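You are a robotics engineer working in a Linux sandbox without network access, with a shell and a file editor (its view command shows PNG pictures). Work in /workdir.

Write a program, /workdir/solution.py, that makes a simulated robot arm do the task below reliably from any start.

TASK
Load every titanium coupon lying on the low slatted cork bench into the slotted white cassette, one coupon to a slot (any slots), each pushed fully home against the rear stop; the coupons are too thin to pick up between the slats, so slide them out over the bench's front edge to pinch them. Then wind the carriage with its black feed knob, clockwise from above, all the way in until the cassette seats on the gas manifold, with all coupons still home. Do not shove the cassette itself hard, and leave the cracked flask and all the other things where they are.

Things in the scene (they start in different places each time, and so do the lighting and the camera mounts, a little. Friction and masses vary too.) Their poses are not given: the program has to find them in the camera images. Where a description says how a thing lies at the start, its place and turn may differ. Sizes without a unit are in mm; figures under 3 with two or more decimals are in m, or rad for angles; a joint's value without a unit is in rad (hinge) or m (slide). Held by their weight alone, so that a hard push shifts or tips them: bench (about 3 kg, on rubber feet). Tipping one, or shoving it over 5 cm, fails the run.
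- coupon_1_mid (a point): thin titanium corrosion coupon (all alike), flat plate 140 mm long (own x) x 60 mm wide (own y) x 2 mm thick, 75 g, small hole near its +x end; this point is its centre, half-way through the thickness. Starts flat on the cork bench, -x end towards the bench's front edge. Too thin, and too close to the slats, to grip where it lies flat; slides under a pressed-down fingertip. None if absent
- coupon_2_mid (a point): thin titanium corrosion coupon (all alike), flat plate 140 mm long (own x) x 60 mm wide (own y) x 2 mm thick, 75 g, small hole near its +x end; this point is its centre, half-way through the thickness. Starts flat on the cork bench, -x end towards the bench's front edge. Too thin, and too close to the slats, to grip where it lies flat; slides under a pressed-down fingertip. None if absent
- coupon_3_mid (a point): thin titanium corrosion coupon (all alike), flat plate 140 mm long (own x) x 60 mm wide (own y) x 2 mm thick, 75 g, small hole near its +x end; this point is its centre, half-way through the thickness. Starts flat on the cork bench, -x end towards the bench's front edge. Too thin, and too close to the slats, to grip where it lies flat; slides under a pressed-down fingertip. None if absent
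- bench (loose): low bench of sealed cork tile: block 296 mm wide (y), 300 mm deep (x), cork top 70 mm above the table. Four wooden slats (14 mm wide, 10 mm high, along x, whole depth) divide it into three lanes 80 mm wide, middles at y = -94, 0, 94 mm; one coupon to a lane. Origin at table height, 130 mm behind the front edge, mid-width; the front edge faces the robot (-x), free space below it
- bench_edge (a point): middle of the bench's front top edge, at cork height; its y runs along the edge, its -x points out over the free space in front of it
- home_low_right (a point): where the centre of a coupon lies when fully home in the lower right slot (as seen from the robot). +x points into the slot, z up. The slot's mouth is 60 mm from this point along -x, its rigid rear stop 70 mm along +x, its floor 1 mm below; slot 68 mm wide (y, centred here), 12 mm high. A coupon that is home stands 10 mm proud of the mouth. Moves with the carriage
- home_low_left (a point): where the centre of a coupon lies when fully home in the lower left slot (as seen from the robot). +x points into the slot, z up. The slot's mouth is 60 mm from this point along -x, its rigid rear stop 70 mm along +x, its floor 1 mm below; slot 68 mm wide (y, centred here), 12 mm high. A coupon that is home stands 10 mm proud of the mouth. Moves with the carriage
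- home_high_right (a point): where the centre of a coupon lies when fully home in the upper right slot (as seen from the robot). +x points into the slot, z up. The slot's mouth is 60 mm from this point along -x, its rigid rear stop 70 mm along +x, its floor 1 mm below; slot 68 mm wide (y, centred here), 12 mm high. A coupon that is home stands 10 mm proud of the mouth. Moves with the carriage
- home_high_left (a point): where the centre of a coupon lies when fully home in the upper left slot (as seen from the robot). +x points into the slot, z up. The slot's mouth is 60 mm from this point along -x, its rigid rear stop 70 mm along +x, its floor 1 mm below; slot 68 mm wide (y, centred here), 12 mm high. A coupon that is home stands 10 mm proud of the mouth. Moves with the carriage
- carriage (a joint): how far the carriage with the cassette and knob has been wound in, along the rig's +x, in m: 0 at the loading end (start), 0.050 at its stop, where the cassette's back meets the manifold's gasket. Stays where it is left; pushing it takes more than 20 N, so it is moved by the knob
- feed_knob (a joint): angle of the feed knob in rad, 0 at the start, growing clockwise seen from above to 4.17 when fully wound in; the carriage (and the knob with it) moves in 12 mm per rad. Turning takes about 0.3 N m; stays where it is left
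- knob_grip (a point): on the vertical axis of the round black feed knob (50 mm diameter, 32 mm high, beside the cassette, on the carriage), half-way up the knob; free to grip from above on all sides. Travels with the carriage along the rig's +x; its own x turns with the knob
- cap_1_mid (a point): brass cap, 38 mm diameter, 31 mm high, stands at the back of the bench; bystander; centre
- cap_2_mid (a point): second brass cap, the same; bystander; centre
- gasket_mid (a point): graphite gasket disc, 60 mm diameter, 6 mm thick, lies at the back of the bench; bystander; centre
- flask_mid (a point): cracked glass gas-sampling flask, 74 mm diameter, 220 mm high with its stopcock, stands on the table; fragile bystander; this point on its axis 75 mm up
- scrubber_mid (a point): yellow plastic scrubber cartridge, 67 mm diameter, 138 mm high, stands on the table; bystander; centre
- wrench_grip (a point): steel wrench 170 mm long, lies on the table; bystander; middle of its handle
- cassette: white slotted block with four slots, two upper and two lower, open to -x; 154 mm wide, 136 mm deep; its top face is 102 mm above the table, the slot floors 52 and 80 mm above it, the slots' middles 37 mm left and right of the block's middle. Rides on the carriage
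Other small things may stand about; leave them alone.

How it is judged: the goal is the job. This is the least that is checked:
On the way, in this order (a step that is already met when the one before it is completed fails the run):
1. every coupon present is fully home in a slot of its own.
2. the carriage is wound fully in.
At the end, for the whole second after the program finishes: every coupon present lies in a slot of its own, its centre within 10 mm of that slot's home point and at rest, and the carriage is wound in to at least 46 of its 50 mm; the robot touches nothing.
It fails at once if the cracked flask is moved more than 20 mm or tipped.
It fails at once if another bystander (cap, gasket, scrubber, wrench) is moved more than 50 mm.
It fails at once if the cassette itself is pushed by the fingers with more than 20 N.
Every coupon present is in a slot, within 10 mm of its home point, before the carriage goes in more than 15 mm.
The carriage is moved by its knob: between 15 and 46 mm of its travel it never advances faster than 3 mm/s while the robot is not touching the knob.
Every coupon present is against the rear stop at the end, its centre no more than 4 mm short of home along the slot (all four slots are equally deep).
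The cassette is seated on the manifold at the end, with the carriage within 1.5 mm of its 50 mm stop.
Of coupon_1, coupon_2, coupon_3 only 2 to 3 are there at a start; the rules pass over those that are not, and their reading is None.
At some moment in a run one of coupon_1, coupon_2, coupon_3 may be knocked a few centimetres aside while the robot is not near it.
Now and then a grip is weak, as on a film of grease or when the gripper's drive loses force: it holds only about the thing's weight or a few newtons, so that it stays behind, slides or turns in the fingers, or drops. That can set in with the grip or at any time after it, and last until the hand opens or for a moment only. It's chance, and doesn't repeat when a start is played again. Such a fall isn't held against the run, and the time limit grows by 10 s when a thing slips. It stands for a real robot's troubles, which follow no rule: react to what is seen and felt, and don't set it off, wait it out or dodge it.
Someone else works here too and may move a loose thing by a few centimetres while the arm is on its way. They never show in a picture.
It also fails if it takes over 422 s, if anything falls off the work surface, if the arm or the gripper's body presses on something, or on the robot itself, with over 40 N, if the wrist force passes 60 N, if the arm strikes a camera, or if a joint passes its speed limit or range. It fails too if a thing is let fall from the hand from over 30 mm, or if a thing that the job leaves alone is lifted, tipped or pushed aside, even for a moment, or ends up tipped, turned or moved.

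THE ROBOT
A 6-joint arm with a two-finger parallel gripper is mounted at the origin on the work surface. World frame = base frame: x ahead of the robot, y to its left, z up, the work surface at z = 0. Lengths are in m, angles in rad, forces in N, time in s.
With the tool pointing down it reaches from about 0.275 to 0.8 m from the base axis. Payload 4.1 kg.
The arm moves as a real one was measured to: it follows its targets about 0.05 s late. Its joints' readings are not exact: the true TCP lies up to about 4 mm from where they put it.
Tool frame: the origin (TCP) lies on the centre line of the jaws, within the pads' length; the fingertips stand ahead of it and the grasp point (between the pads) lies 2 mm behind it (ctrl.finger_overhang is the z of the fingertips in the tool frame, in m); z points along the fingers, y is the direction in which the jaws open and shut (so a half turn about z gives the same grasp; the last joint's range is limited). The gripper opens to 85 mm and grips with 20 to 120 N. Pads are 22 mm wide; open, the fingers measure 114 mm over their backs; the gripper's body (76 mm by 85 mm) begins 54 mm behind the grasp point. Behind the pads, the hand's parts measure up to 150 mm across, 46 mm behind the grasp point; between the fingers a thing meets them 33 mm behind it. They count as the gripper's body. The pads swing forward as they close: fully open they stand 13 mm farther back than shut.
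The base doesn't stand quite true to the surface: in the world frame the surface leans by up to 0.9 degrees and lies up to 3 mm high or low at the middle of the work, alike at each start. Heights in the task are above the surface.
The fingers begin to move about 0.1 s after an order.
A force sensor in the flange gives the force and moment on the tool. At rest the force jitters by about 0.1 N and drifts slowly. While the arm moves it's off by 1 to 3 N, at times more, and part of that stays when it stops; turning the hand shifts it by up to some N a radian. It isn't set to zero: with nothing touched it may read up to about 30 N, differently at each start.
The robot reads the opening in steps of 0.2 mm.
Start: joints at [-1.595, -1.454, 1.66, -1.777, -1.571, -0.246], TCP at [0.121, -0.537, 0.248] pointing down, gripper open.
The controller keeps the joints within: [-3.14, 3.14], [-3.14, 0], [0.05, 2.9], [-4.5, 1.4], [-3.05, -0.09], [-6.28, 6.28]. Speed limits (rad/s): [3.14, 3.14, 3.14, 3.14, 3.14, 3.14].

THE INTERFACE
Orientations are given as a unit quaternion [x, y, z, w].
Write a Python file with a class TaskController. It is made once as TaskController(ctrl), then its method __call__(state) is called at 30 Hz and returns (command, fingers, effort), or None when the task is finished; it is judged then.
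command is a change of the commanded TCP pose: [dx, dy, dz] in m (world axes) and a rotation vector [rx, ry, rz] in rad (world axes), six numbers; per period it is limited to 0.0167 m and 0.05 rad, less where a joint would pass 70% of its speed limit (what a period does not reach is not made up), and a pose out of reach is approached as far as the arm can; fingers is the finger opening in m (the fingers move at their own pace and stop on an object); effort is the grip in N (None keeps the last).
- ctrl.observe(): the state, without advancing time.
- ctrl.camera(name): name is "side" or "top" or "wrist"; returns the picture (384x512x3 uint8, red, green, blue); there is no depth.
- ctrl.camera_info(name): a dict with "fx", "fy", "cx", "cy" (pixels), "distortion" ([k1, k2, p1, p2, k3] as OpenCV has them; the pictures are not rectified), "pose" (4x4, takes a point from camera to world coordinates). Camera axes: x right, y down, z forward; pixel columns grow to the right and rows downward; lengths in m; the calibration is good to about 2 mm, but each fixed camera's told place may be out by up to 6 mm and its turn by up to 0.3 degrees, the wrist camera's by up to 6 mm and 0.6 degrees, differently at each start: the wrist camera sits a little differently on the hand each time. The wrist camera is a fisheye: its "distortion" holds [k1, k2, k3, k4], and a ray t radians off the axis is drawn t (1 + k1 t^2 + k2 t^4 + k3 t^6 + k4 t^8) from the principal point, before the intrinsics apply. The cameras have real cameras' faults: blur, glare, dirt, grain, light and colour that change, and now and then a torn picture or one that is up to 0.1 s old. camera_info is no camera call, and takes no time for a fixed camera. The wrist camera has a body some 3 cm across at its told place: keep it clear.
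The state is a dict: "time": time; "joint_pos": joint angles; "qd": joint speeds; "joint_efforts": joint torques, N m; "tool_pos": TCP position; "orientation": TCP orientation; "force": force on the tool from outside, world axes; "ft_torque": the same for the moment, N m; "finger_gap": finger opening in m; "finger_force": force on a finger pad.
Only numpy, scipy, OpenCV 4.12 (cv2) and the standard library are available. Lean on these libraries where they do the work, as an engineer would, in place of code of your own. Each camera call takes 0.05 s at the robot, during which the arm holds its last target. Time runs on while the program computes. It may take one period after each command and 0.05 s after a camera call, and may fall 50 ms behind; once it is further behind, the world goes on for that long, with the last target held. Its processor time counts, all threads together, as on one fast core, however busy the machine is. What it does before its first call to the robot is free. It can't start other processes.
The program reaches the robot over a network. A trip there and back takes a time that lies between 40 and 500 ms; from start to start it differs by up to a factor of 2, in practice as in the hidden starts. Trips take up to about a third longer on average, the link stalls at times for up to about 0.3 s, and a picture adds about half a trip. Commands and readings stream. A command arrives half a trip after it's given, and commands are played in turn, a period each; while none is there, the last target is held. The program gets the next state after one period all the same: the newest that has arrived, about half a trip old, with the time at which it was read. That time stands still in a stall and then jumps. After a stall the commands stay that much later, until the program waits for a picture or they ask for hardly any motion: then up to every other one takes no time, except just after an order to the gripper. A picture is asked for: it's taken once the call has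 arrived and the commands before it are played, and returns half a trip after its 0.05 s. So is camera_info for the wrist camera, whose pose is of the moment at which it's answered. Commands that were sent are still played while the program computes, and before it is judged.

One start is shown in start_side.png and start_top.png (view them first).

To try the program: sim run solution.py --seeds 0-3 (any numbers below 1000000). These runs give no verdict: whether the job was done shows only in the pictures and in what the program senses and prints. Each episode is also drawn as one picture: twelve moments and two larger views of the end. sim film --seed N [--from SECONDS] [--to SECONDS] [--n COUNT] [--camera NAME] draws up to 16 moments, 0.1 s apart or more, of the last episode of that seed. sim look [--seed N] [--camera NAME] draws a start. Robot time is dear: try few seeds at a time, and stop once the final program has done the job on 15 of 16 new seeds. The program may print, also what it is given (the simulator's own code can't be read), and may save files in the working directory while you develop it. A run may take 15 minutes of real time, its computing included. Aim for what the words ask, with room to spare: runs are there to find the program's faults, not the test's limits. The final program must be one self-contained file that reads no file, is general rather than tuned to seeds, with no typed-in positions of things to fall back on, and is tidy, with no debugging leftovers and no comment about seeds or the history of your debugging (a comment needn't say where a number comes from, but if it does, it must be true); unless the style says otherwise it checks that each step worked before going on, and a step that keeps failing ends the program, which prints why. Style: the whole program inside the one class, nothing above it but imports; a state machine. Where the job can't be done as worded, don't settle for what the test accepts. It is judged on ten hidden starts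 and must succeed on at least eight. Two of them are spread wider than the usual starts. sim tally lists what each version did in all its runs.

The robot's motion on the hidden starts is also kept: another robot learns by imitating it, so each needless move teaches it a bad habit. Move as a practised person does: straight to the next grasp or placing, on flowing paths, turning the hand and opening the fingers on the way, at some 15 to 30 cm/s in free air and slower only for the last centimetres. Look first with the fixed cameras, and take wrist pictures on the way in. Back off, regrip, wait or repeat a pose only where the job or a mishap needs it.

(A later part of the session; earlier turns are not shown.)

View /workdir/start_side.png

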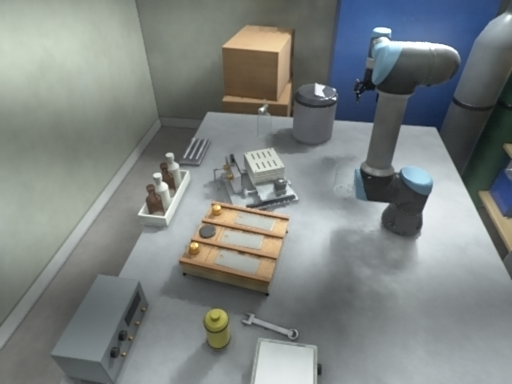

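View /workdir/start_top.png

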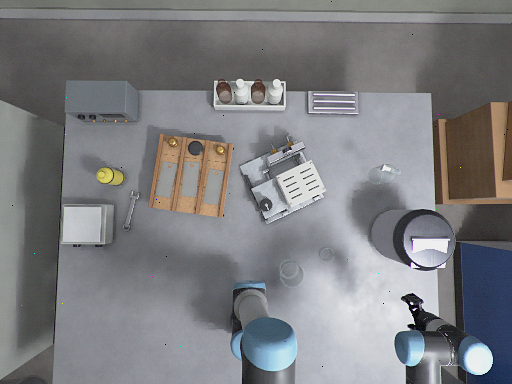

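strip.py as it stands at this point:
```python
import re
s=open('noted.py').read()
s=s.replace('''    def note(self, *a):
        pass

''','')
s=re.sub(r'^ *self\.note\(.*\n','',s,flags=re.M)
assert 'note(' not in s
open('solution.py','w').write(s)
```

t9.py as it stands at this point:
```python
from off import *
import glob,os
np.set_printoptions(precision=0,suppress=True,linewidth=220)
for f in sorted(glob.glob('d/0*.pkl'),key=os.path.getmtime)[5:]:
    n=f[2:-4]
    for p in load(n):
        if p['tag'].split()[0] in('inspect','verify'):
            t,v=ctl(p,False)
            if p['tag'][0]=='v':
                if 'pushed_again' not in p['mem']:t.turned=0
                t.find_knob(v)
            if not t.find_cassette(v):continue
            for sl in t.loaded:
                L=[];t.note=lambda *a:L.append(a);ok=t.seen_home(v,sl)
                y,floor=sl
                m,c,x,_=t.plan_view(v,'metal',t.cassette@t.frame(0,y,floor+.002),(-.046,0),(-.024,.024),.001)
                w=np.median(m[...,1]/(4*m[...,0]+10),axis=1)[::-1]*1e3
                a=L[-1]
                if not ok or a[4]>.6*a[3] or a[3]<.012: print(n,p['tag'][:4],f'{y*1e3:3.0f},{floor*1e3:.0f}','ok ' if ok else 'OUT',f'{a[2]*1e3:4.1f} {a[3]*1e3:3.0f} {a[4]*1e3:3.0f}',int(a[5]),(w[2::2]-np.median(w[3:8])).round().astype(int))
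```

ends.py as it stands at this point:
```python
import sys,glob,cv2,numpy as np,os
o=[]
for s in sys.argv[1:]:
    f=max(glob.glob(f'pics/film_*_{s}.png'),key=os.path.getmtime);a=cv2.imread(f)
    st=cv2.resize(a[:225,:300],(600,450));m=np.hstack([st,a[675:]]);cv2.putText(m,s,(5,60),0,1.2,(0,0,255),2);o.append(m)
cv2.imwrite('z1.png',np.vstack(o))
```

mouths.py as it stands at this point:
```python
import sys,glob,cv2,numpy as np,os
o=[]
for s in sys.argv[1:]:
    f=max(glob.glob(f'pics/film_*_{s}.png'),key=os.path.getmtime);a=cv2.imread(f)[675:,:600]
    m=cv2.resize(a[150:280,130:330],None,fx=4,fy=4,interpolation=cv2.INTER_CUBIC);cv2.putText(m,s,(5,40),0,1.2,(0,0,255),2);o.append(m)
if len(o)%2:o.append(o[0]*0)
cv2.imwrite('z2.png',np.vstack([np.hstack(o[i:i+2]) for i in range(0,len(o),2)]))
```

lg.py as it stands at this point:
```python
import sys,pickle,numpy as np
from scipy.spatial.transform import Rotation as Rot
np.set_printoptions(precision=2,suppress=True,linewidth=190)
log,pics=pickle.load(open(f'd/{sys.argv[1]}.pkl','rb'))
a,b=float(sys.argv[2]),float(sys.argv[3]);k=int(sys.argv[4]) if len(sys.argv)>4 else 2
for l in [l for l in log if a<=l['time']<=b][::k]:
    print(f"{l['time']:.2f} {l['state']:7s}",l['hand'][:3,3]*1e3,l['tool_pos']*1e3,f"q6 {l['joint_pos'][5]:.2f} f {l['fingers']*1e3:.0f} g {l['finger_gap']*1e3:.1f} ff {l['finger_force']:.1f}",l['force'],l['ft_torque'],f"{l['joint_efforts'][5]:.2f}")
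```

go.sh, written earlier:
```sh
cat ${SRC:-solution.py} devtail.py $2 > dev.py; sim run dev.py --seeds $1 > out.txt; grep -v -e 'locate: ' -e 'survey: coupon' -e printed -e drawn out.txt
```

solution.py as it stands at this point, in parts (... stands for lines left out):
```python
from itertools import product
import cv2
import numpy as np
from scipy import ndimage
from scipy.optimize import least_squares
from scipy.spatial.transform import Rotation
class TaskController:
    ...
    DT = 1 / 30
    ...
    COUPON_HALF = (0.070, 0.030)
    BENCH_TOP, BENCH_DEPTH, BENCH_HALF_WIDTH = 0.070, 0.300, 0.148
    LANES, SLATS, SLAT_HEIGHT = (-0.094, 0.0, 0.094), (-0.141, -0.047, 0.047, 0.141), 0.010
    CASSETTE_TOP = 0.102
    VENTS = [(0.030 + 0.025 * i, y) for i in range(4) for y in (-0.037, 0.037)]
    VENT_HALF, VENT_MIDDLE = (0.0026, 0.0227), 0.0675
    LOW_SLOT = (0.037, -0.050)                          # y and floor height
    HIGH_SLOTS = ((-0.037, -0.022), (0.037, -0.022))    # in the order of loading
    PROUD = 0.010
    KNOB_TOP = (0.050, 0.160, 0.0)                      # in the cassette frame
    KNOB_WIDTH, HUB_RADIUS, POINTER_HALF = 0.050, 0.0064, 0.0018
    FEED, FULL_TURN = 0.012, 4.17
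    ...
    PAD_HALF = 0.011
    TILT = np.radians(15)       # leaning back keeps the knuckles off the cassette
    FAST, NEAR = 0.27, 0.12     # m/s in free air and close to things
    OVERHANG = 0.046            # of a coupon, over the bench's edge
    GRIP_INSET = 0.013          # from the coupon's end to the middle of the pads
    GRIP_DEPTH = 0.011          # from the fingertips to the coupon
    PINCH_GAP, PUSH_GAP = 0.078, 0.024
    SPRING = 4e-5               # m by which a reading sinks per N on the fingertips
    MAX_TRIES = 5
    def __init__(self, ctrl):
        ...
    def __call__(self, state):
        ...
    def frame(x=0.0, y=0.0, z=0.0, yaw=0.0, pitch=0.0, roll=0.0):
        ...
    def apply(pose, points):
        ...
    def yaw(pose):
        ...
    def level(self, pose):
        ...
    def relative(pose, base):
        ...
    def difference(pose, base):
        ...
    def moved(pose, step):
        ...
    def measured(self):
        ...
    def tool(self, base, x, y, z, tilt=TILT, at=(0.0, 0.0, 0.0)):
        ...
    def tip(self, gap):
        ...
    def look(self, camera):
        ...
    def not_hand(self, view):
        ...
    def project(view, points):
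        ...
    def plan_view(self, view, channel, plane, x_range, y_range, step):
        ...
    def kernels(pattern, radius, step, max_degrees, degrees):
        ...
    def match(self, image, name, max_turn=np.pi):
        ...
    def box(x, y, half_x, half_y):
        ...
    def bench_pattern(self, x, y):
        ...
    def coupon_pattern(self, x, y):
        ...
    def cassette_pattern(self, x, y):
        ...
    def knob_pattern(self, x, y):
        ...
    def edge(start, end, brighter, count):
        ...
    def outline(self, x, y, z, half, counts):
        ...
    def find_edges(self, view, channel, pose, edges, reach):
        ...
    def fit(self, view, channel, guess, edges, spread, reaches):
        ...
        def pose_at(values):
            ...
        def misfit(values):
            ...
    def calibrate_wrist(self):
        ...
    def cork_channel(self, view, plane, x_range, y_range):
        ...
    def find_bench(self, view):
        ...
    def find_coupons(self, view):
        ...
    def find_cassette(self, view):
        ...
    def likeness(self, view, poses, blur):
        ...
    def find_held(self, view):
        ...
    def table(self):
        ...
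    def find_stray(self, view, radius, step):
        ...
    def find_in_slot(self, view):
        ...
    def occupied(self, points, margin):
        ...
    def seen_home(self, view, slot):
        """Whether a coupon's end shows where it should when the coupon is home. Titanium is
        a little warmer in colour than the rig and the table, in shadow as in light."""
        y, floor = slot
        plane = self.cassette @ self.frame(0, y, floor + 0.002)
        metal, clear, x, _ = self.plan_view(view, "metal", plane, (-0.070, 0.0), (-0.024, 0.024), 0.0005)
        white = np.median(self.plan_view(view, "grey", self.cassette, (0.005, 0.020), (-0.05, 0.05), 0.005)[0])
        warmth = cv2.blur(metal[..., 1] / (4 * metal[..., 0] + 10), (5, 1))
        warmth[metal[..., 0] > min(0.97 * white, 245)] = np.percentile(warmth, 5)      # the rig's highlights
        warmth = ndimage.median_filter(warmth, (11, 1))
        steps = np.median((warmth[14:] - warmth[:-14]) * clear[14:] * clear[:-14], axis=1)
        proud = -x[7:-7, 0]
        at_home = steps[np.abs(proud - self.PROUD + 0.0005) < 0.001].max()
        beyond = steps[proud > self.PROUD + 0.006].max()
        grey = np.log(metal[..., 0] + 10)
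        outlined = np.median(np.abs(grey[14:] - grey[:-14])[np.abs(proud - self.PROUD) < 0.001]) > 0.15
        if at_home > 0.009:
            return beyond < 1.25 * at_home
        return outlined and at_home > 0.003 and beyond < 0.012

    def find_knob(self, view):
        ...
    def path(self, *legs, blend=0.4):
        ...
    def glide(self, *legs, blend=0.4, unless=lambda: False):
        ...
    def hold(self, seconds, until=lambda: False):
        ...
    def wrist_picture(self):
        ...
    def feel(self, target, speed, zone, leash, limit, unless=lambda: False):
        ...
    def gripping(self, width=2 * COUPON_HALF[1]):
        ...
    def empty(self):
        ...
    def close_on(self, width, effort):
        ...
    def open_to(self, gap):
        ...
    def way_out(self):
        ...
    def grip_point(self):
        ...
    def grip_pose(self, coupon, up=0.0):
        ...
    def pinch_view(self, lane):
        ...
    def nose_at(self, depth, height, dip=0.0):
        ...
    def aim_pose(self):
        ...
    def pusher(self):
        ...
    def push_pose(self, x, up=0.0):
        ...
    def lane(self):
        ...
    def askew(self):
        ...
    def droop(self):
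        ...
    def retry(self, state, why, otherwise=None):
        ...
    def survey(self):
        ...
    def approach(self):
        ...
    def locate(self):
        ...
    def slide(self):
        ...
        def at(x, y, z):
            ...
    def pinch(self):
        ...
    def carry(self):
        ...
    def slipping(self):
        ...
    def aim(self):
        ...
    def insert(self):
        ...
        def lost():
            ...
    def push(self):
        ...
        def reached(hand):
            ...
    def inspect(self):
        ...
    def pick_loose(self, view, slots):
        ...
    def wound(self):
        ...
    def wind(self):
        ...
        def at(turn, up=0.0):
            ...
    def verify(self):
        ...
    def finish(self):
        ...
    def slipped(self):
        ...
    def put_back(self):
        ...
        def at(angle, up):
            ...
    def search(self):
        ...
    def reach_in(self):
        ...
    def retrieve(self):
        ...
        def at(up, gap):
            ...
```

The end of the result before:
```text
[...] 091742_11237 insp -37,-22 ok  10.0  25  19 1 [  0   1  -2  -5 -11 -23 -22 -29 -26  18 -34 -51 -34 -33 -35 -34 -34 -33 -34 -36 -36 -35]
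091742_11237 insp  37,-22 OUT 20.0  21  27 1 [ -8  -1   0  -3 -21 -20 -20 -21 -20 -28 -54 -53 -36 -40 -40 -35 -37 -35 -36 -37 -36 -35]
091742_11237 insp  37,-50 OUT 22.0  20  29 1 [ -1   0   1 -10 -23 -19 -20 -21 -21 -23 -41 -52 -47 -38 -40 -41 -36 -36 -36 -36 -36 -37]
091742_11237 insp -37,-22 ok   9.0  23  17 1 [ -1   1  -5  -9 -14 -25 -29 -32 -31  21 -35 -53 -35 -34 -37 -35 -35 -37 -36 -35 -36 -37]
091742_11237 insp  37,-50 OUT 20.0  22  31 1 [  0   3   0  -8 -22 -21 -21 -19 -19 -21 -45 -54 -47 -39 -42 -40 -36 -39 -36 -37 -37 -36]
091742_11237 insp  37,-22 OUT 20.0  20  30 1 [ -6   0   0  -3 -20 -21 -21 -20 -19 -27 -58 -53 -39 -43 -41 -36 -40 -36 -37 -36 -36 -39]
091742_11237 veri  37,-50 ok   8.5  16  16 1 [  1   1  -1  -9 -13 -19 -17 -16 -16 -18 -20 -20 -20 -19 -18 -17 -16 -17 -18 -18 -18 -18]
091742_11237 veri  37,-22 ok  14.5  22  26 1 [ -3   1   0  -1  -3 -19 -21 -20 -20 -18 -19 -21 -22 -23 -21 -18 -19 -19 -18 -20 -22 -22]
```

```bash
cd /workdir && python3 - <<'E'
s=open('noted.py').read()
a='''            return beyond < 1.25 * at_home
'''
assert s.count(a)==1
open('noted.py','w').write(s.replace(a,'''            return at_home > 0.015 or beyond < 1.25 * at_home
'''))
E
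python3 strip.py; python3 t9.py | grep OUT | cut -c1-48 | awk '{print $1}' | uniq -c; md5sum solution.py; sim run solution.py --seeds 108-111 | grep -v -e drawn -e printed; sim tally | tail -1; python3 ends.py 108 109 110 111; python3 mouths.py 108 109 110 111
```

View /workdir/z1.png

View /workdir/z2.png

```text
      1 083356_705
      4 083658_8235
      1 083658_8984
      6 083947_14803
      6 084113_50312
      1 084614_8235
      2 084928_22798
698907edb24a7f89d153fa1ae0feac86  solution.py
seed 108: ran (61.94 s, 1.89 s of it while the program computed)
  peaks (forces smoothed over 0.04 s; joint_speed as a share of its limit): {'wrist_N': 16.53, 'joint_speed': 0.41}
    Done: 3 coupons home, carriage in by 49.3 mm.
seed 109: ran (78.46 s, 1.86 s of it while the program computed)
  peaks (forces smoothed over 0.04 s; joint_speed as a share of its limit): {'wrist_N': 20.87, 'joint_speed': 0.42}
    48.5 s: the coupon slips in the fingers.
    54.8 s: the coupon slips in the fingers.
    Done: 3 coupons home, carriage in by 49.9 mm.
seed 110: ran (51.63 s, 1.14 s of it while the program computed)
  peaks (forces smoothed over 0.04 s; joint_speed as a share of its limit): {'wrist_N': 19.31, 'joint_speed': 0.41}
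    Done: 2 coupons home, carriage in by 50.0 mm.
seed 111: ran (70.27 s, 1.69 s of it while the program computed)
  peaks (forces smoothed over 0.04 s; joint_speed as a share of its limit): {'wrist_N': 21.84, 'joint_speed': 0.41}; upsets: ['coupon_1 knocked at 13.7 s']
    Done: 3 coupons home, carriage in by 49.9 mm.
4 run
version 20, solution.py as it stands: 4 runs, on seeds 108-111; peak wrist force 22 N, highest fall 2 mm, largest shift of a thing to be left alone 0 mm
```

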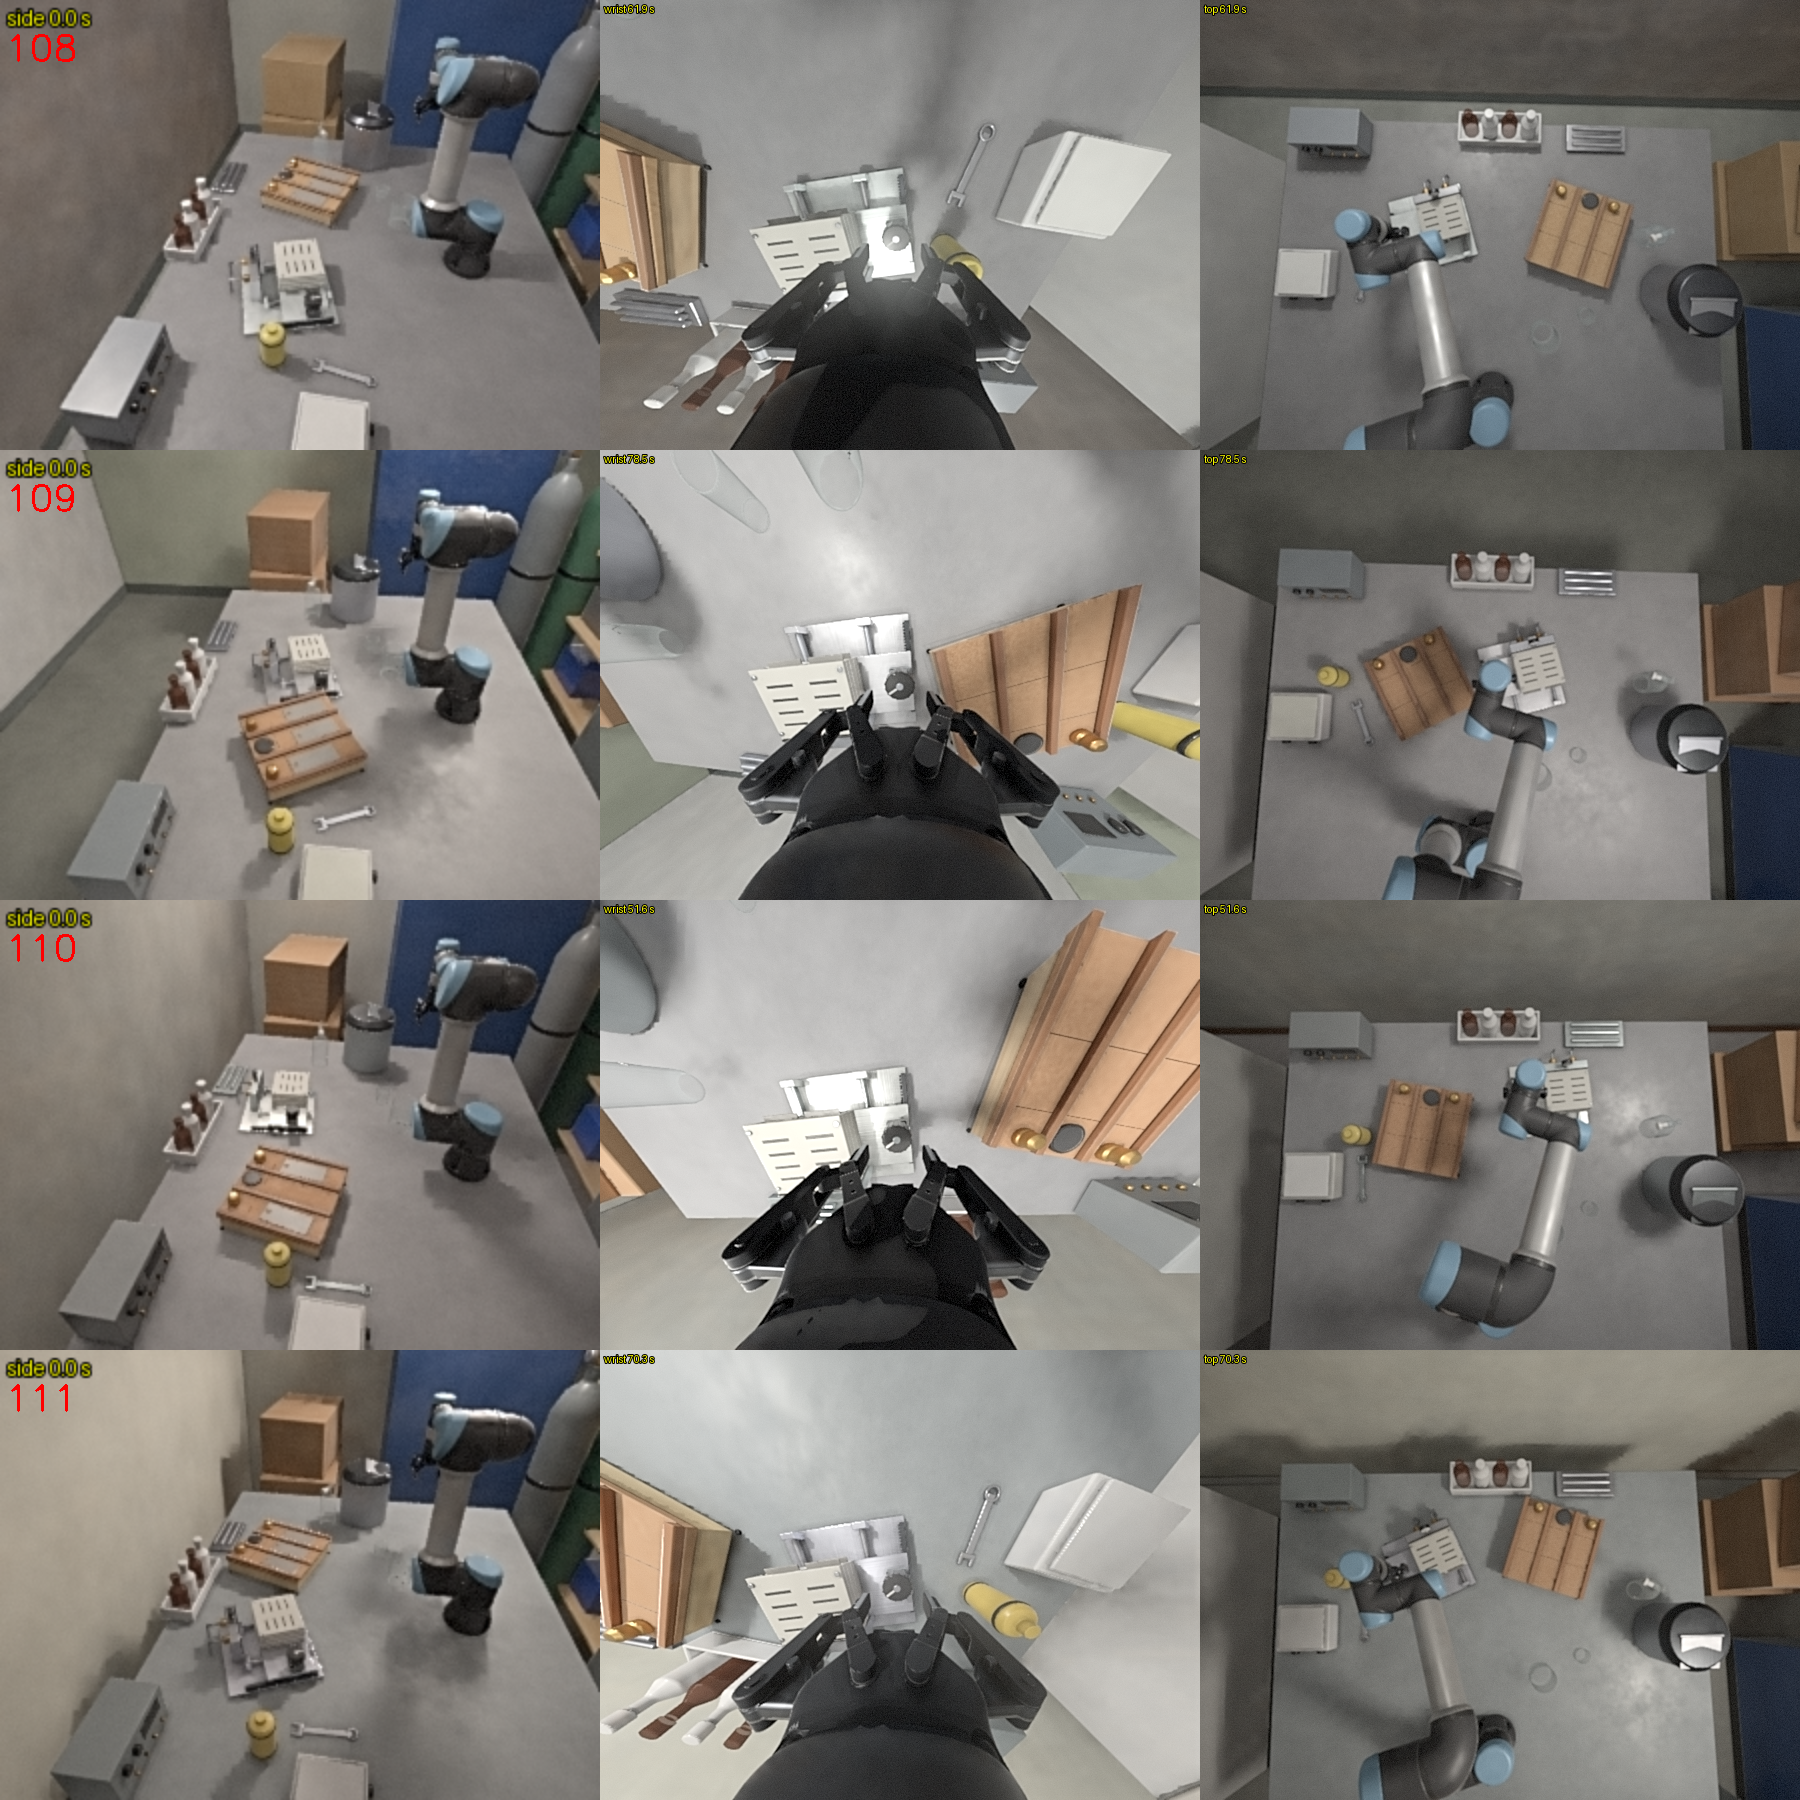

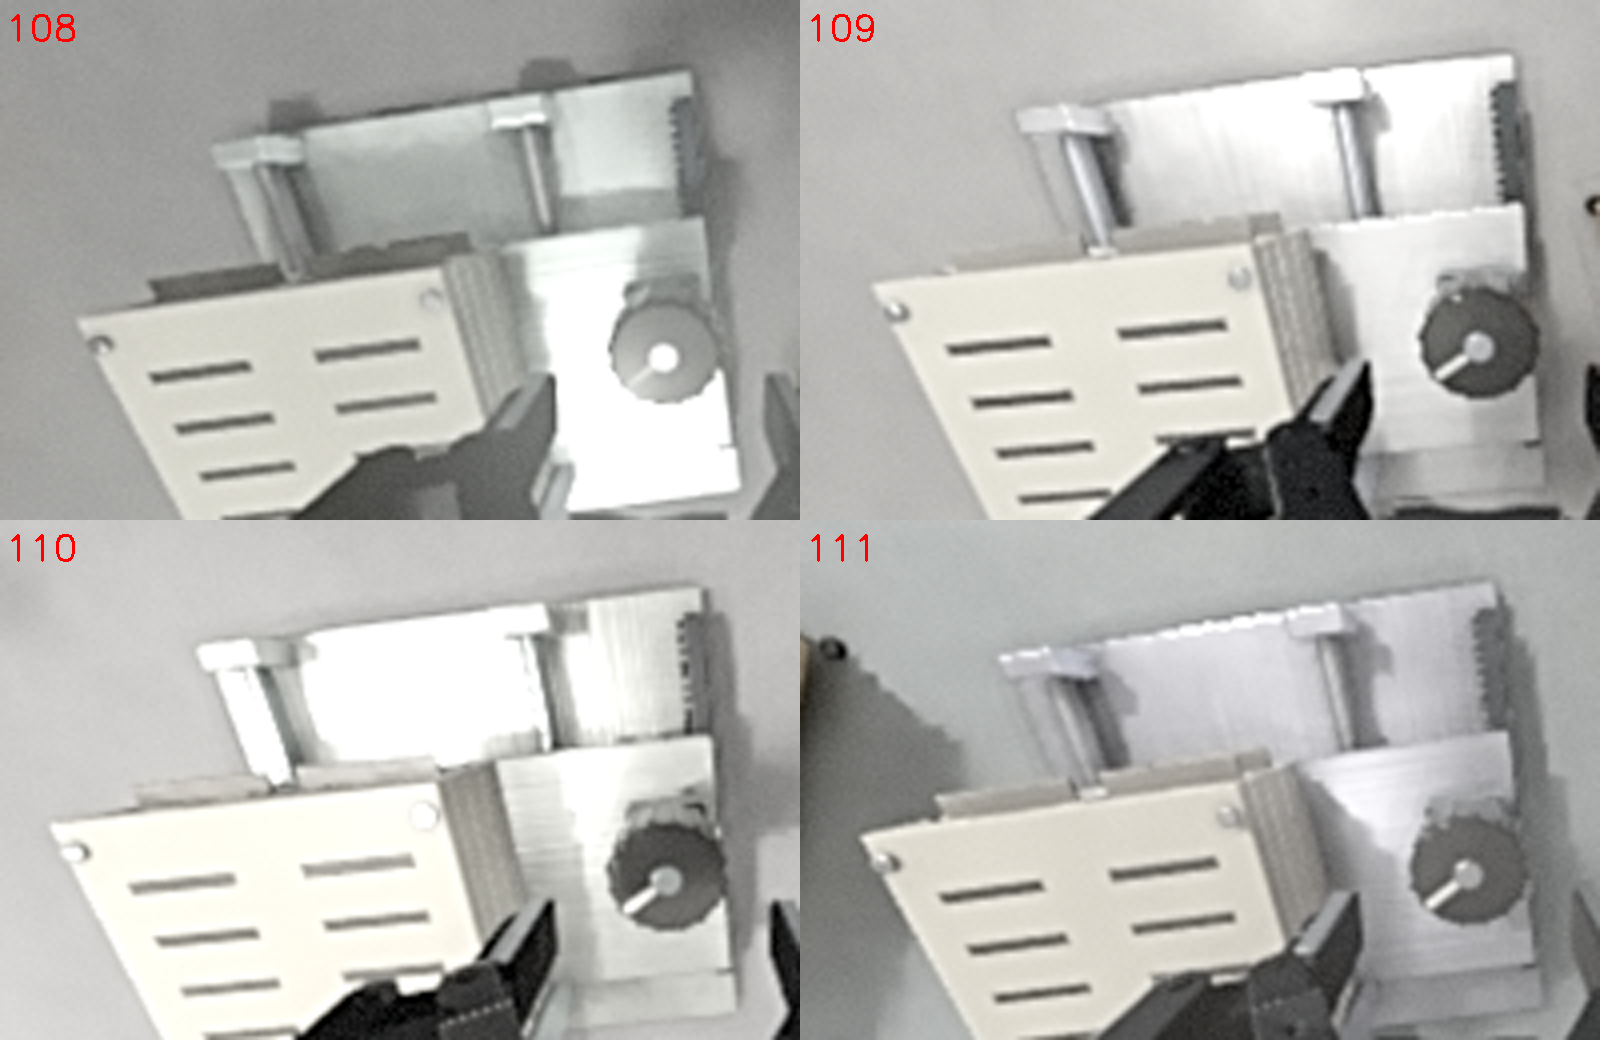

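```bash
cd /workdir && python3 lg.py 091742_11237 45.6 47.4 3 | cut -c1-130; echo; python3 lg.py 091742_11237 50.0 51.4 3 | cut -c1-130; sim run solution.py --seeds 112-115 | grep -v -e drawn -e printed; sim tally | tail -1; python3 ends.py 112 113 114 115; python3 mouths.py 112 113 114 115
```

View /workdir/z1.png

View /workdir/z2.png

```text
45.62 pinch   [ 353.7  -202.48   69.27] [ 353.48 -202.42   80.48] q6 -0.88 f 48 g 78.0 ff 0.0 [0.58 7.27 6.16] [-0.19  0.72 -0.33]
45.71 pinch   [ 353.7  -202.48   69.27] [ 353.62 -202.3    72.2 ] q6 -0.88 f 48 g 78.0 ff 0.0 [-0.01  7.14  5.53] [-0.16  0.72 -0.
45.76 pinch   [ 353.7  -202.48   69.27] [ 353.59 -202.3    69.99] q6 -0.88 f 48 g 78.0 ff 0.0 [0.53 6.15 4.73] [-0.15  0.73 -0.29]
45.91 pinch   [ 353.7  -202.48   69.27] [ 353.68 -202.44   69.17] q6 -0.88 f 48 g 78.0 ff 0.0 [0.21 6.41 5.8 ] [-0.17  0.7  -0.3 ]
46.01 pinch   [ 353.7  -202.48   69.27] [ 353.7  -202.47   69.25] q6 -0.88 f 48 g 67.6 ff 0.0 [-0.18  5.92  5.78] [-0.17  0.72 -0.
46.06 pinch   [ 353.7  -202.48   69.27] [ 353.7  -202.47   69.26] q6 -0.88 f 48 g 60.5 ff 0.0 [0.11 6.28 6.1 ] [-0.16  0.71 -0.31]
46.22 carry   [ 353.52 -202.47   69.89] [ 353.75 -202.53   69.36] q6 -0.88 f 48 g 57.1 ff 63.0 [-1.11  6.66  8.52] [-0.02  0.78 -0
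46.29 carry   [ 351.95 -202.38   74.27] [ 353.75 -202.54   69.37] q6 -0.88 f 48 g 57.1 ff 63.0 [-1.29  6.65  8.33] [-0.02  0.76 -0
46.38 carry   [ 345.83 -201.98   85.9 ] [ 353.75 -202.54   69.37] q6 -0.88 f 48 g 57.1 ff 63.0 [-1.41  6.56  8.27] [-0.02  0.78 -0
46.50 carry   [ 334.36 -200.09  103.28] [ 353.6  -202.53   69.53] q6 -0.88 f 48 g 57.3 ff 52.2 [-0.14  6.47  4.74] [-0.15  0.74 -0
46.62 carry   [ 326.97 -198.18  114.04] [ 353.19 -202.44   70.88] q6 -0.88 f 48 g 59.8 ff 6.3 [0.03 7.01 4.39] [-0.18  0.71 -0.36]
46.71 slipped [ 326.15 -197.97  115.24] [ 351.42 -202.15   74.76] q6 -0.88 f 48 g 59.8 ff 6.1 [0.72 6.18 4.86] [-0.19  0.63 -0.31]
46.79 put_back [ 326.17 -197.98  115.21] [ 346.34 -201.77   84.24] q6 -0.89 f 48 g 57.3 ff 63.8 [-0.26  6.33  4.7 ] [-0.18  0.76 -
47.32 put_back [ 327.19 -198.15  114.18] [ 326.1  -197.93  115.17] q6 -0.94 f 48 g 57.1 ff 63.8 [0.14 6.17 5.45] [-0.17  0.83 -0.3

50.00 pinch   [ 352.82 -202.37   69.34] [ 352.31 -202.43   84.24] q6 -0.90 f 48 g 78.0 ff 0.0 [-0.4   7.87  5.22] [-0.19  0.67 -0.
50.16 pinch   [ 352.82 -202.37   69.34] [ 352.69 -202.17   70.3 ] q6 -0.90 f 48 g 78.0 ff 0.0 [-0.8   7.05  4.99] [-0.18  0.71 -0.
50.26 pinch   [ 352.82 -202.37   69.34] [ 352.75 -202.27   69.16] q6 -0.90 f 48 g 78.0 ff 0.0 [-0.44  7.21  6.06] [-0.2   0.73 -0.
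50.33 pinch   [ 352.82 -202.37   69.34] [ 352.8  -202.35   69.26] q6 -0.90 f 48 g 74.6 ff 0.0 [0.02 7.18 6.13] [-0.22  0.71 -0.36]
50.40 pinch   [ 352.82 -202.37   69.34] [ 352.82 -202.36   69.31] q6 -0.90 f 48 g 65.4 ff 0.0 [-0.29  6.85  6.3 ] [-0.2   0.73 -0.
50.56 carry   [ 352.64 -202.37   69.96] [ 352.87 -202.43   69.43] q6 -0.90 f 48 g 57.1 ff 63.1 [-1.79  7.69  8.65] [-0.06  0.79 -0
50.65 carry   [ 351.07 -202.27   74.34] [ 352.85 -202.45   69.42] q6 -0.90 f 48 g 57.1 ff 63.4 [-0.64  6.73  6.63] [-0.31  0.7  -0
50.70 carry   [ 346.08 -201.95   84.33] [ 352.84 -202.41   69.38] q6 -0.90 f 48 g 58.7 ff 20.9 [-0.35  6.86  6.27] [-0.24  0.66 -0
50.86 carry   [ 343.67 -201.8    89.  ] [ 352.74 -202.35   69.43] q6 -0.90 f 48 g 59.8 ff 3.2 [-0.95  6.85  5.96] [-0.21  0.71 -0.
50.96 slipped [ 343.67 -201.8    89.  ] [ 352.04 -202.23   71.37] q6 -0.91 f 48 g 59.8 ff 3.1 [0.48 6.12 5.02] [-0.21  0.67 -0.33]
seed 112: ran (63.46 s, 1.52 s of it while the program computed)
  peaks (forces smoothed over 0.04 s; joint_speed as a share of its limit): {'wrist_N': 17.88, 'joint_speed': 0.41}
    12.9 s: the coupon slips in the fingers.
    17.8 s: the coupon slips in the fingers.
    Done: 2 coupons home, carriage in by 49.9 mm.
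seed 113: ran (81.61 s, 1.83 s of it while the program computed)
  peaks (forces smoothed over 0.04 s; joint_speed as a share of its limit): {'wrist_N': 18.14, 'joint_speed': 0.42}
    14.5 s: the coupon has shifted in the fingers.
    21.8 s: the coupon has shifted in the fingers.
    27.0 s: the coupon slips in the fingers.
    51.4 s: the coupon has shifted in the fingers.
    58.7 s: the coupon has shifted in the fingers.
    65.8 s: the coupon has shifted in the fingers.
    72.9 s: the coupon has shifted in the fingers.
    Giving up: the coupon has shifted in the fingers.
seed 114: ran (66.72 s, 1.55 s of it while the program computed)
  peaks (forces smoothed over 0.04 s; joint_speed as a share of its limit): {'wrist_N': 19.02, 'joint_speed': 0.44}; upsets: ['coupon_1 knocked at 9.5 s']
    Done: 3 coupons home, carriage in by 50.0 mm.
seed 115: ran (55.15 s, 1.38 s of it while the program computed)
  peaks (forces smoothed over 0.04 s; joint_speed as a share of its limit): {'wrist_N': 22.39, 'joint_speed': 0.41}
    Done: 2 coupons home, carriage in by 50.1 mm.
4 run
version 20, solution.py as it stands: 8 runs, on seeds 108-115; peak wrist force 22 N, highest fall 5 mm, largest shift of a thing to be left alone 0 mm
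```

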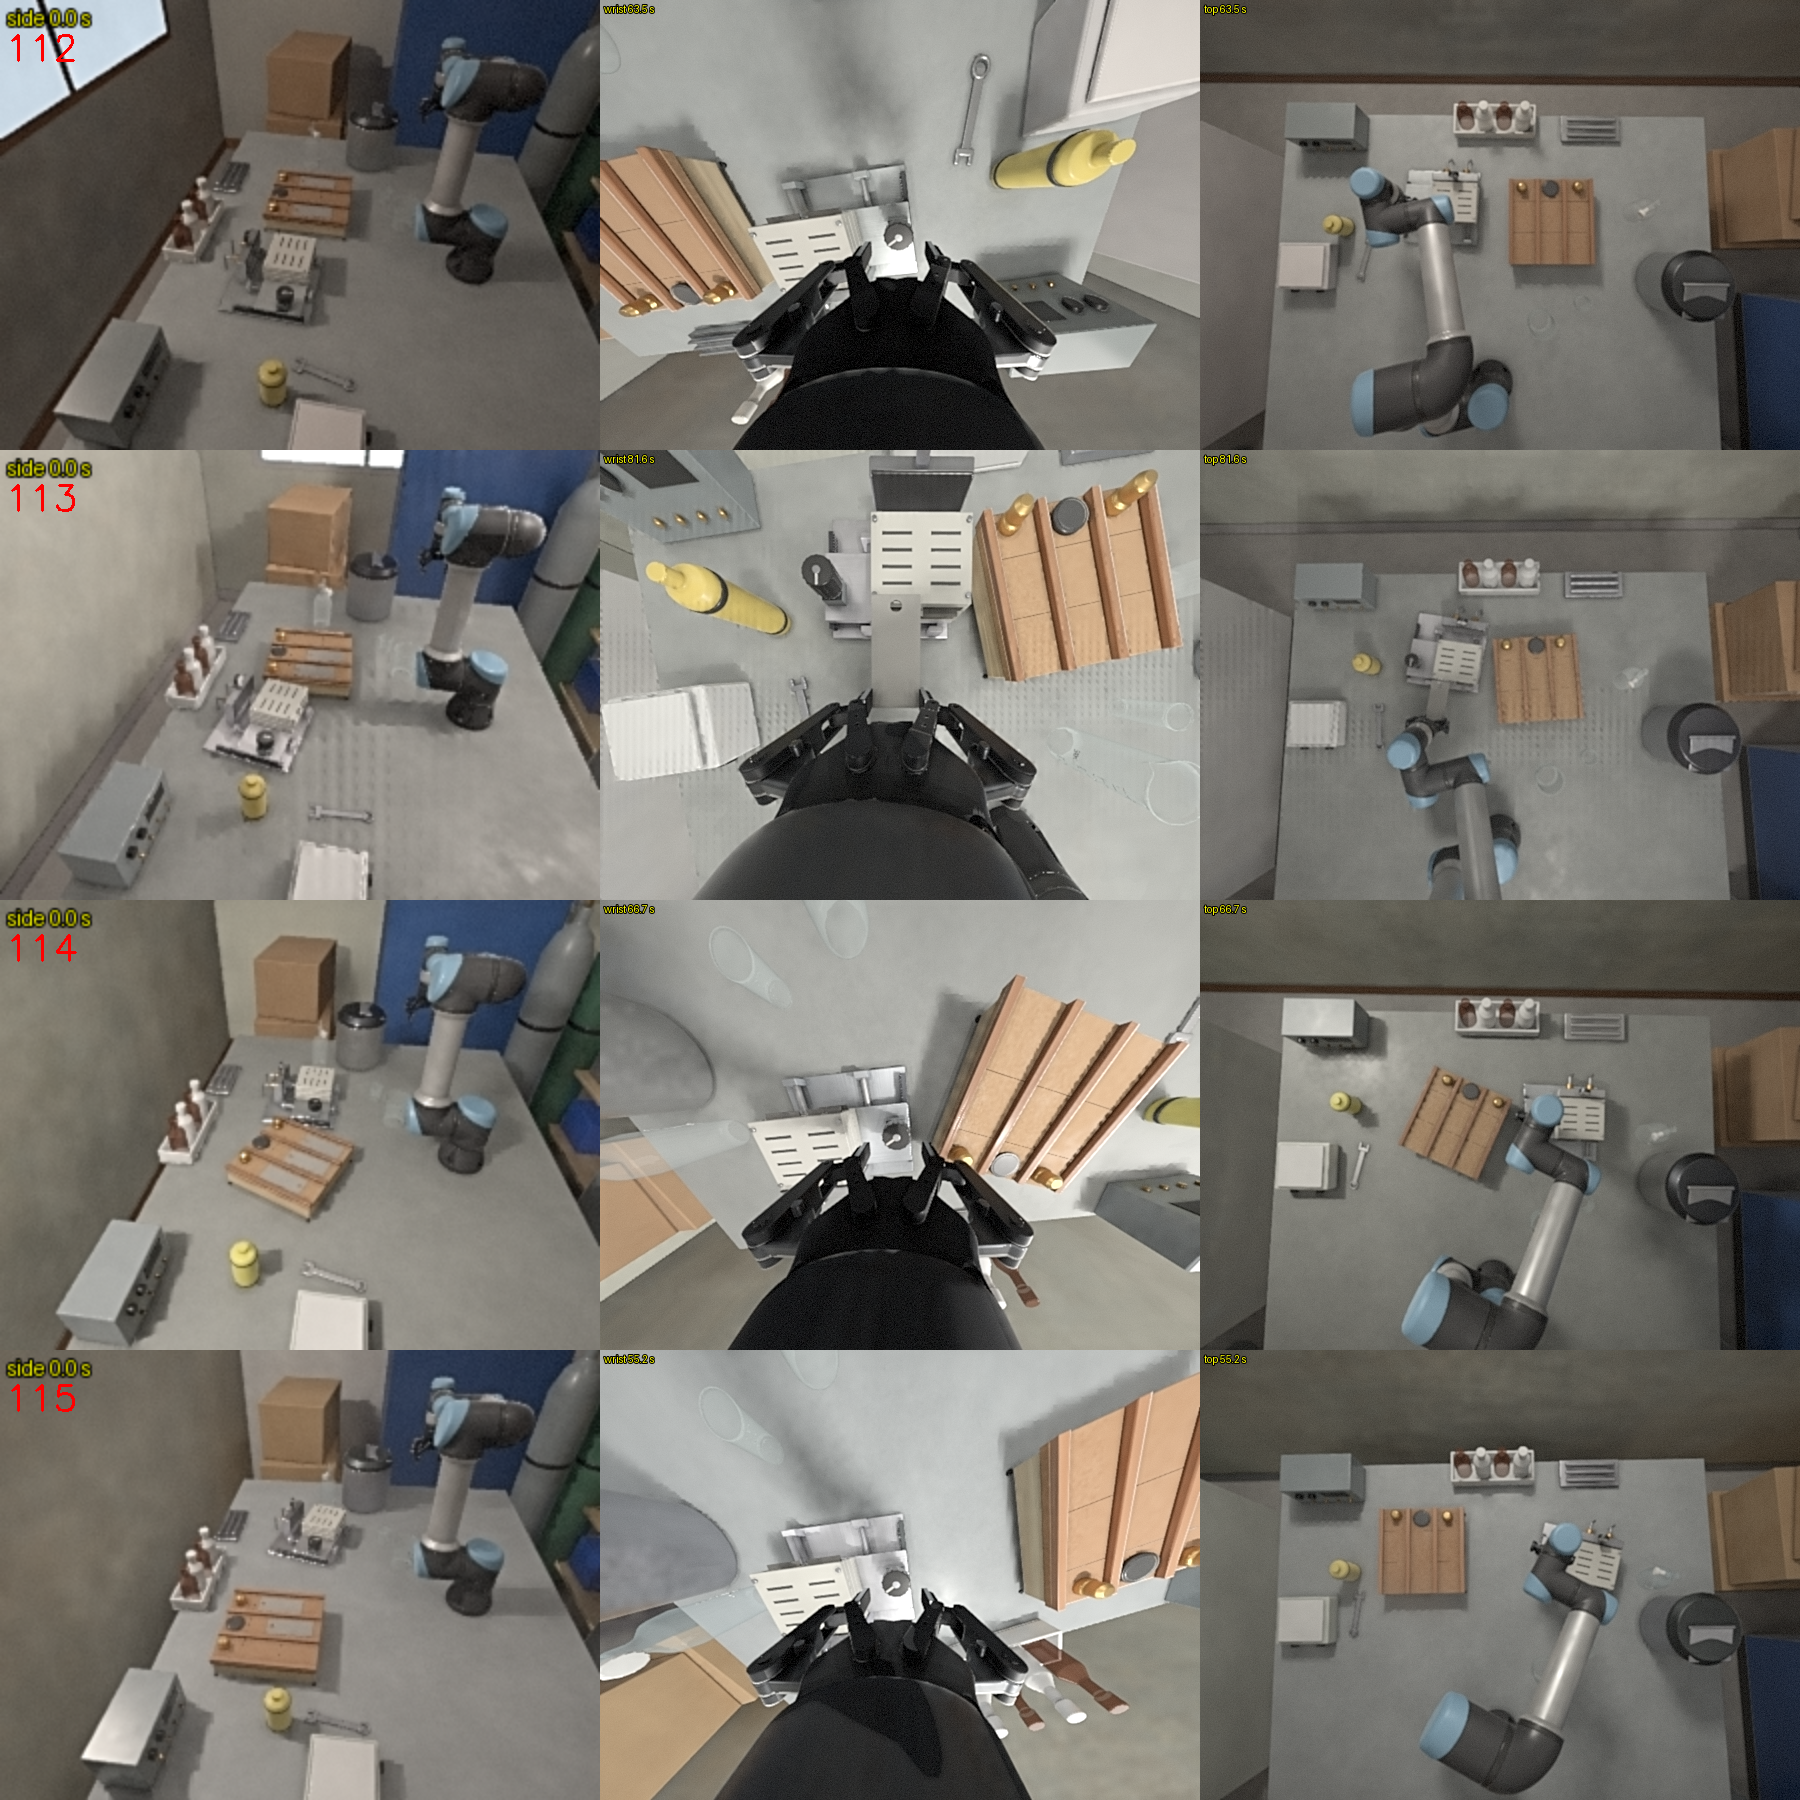

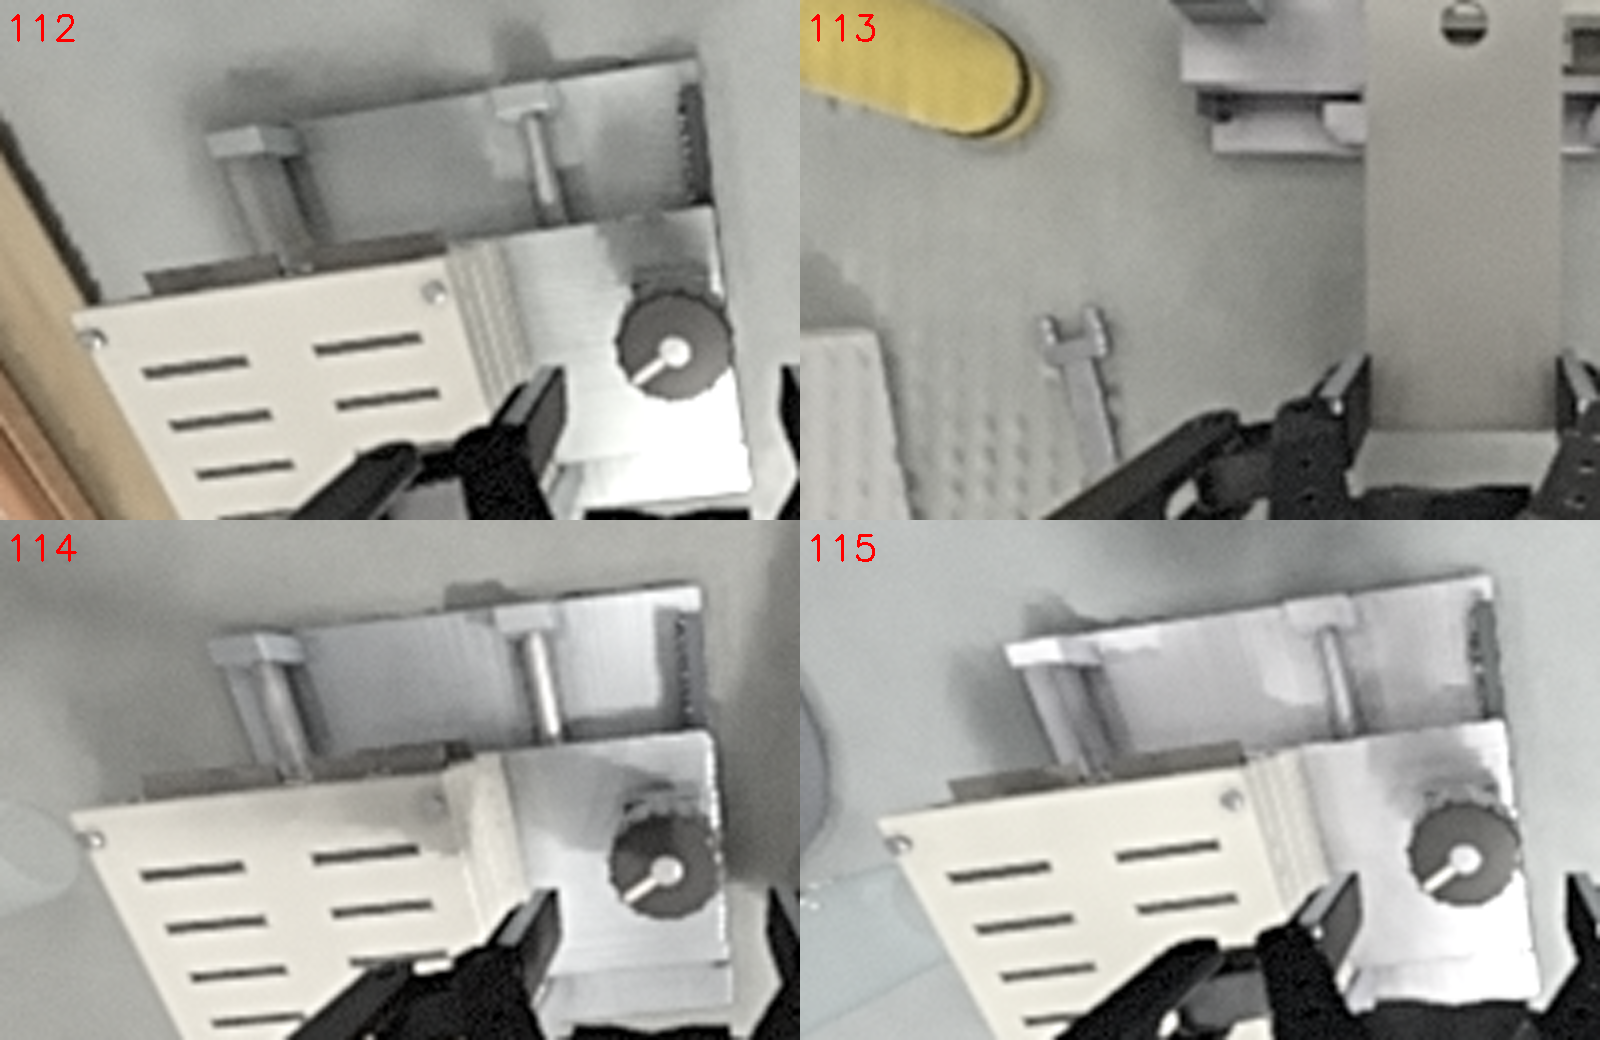

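```bash
cd /workdir && cat > x3.py <<'E'

_B2=TaskController
class TaskController(_B2):
    MAX_TRIES=3
E
SRC=noted.py sh go.sh 113 x3.py; grep -n 'locate: ' out.txt | head -12
```

```text
seed 113: ran (62.84 s, 1.5 s of it while the program computed)
  peaks (forces smoothed over 0.04 s; joint_speed as a share of its limit): {'wrist_N': 17.93, 'joint_speed': 0.42}
    id 092514_20353
      0.4 survey: bench [ 414.3 -141.8   70. ] [3.52 0.   0.  ] 0.8265 1.0000
      0.4 survey: cassette [553.1 158.2 102. ] [-8.74  0.    0.  ] 0.2533 1.0000
      7.9 slide: touch -0.0024 3.1475
      14.4 aim: cassette [549.3 155.  101.3] [-8.36  0.02 -0.46] 0.2227 1.0000
      14.4 aim: held [ 8.5  0.2 -0. ] [0.14 0.51 0.  ] 0.6016 0.8406
    14.4 s: the coupon has shifted in the fingers.
      21.6 aim: cassette [549.4 155.  101.1] [-8.3   0.04 -0.38] 0.2584 1.0000
      21.6 aim: held [ 3.5  0.2 -0.3] [-0.   -0.08 -0.  ] 0.5691 0.8955
      25.6 insert: inserted 0.0970 None [-0.1049 -0.0376 -0.326 ]
      28.6 push: stop -0.0102 4.6719
      33.1 slide: touch 0.0000 5.9098
      39.8 aim: cassette [550.4 155.5 101.6] [-8.42  0.03 -0.46] 0.2250 1.0000
      39.8 aim: held [11.9  0.2  0.6] [-0.12  0.54  0.01] 0.5571 0.8732
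    39.8 s: the coupon has shifted in the fingers.
      46.9 aim: cassette [550.5 155.5 101.5] [-8.39 -0.03 -0.46] 0.2781 1.0000
      46.9 aim: held [11.   0.2  0.9] [-0.03  0.82  0.  ] 0.5693 0.8451
    46.9 s: the coupon has shifted in the fingers.
    53.4 s: the coupon slips in the fingers.
      54.1 slipped: held [ 5.4  0.2 -8.8] [-0.09  7.62 -0.02] 0.5940 0.9104
      61.3 aim: cassette [550.4 155.5 101.5] [-8.37 -0.03 -0.43] 0.2777 1.0000
      61.3 aim: held [10.8  0.2  1.2] [0.09 0.86 0.  ] 0.5678 0.8571
    Giving up: the coupon has shifted in the fingers.
1 run
9:      5.2 locate: bench [ 411.3 -148.9   70.2] [ 4.16 -0.19 -0.15] 0.7061 1.0000
10:      5.2 locate: coupon [94.1 -1.2  1. ] [2.52 0.   0.  ] 0.7240 1.0000
11:      5.2 locate: coupon [127.5  93.9   1. ] [-1.85  0.    0.  ] 0.6930 1.0000
13:      10.5 locate: bench [ 410.  -147.9   67.7] [ 4.24 -0.29 -0.13] 0.6770 0.8333
14:      10.5 locate: coupon [127.8  93.5   1. ] [-1.93  0.    0.  ] 0.7419 1.0000
15:      10.5 locate: coupon [23.7 -0.9  1. ] [2.33 0.   0.  ] 0.4834 1.0000
19:      18.0 locate: bench [ 409.8 -147.8   67.8] [ 4.15 -0.26 -0.16] 0.6740 0.8816
20:      18.0 locate: coupon [127.9  93.6   1. ] [-1.73  0.    0.  ] 0.7363 1.0000
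21:      18.0 locate: coupon [15.3  0.   1. ] [ 0.13  0.   -0.  ] 0.4494 1.0000
26:      30.7 locate: bench [ 412.  -147.2   69. ] [ 4.09 -0.13 -0.41] 0.7584 1.0000
27:      30.7 locate: coupon [127.2  93.6   1. ] [-1.54  0.    0.  ] 0.7061 0.9844
29:      36.2 locate: bench [ 411.  -146.6   68.9] [ 4.14 -0.13 -0.43] 0.6837 0.8701
```

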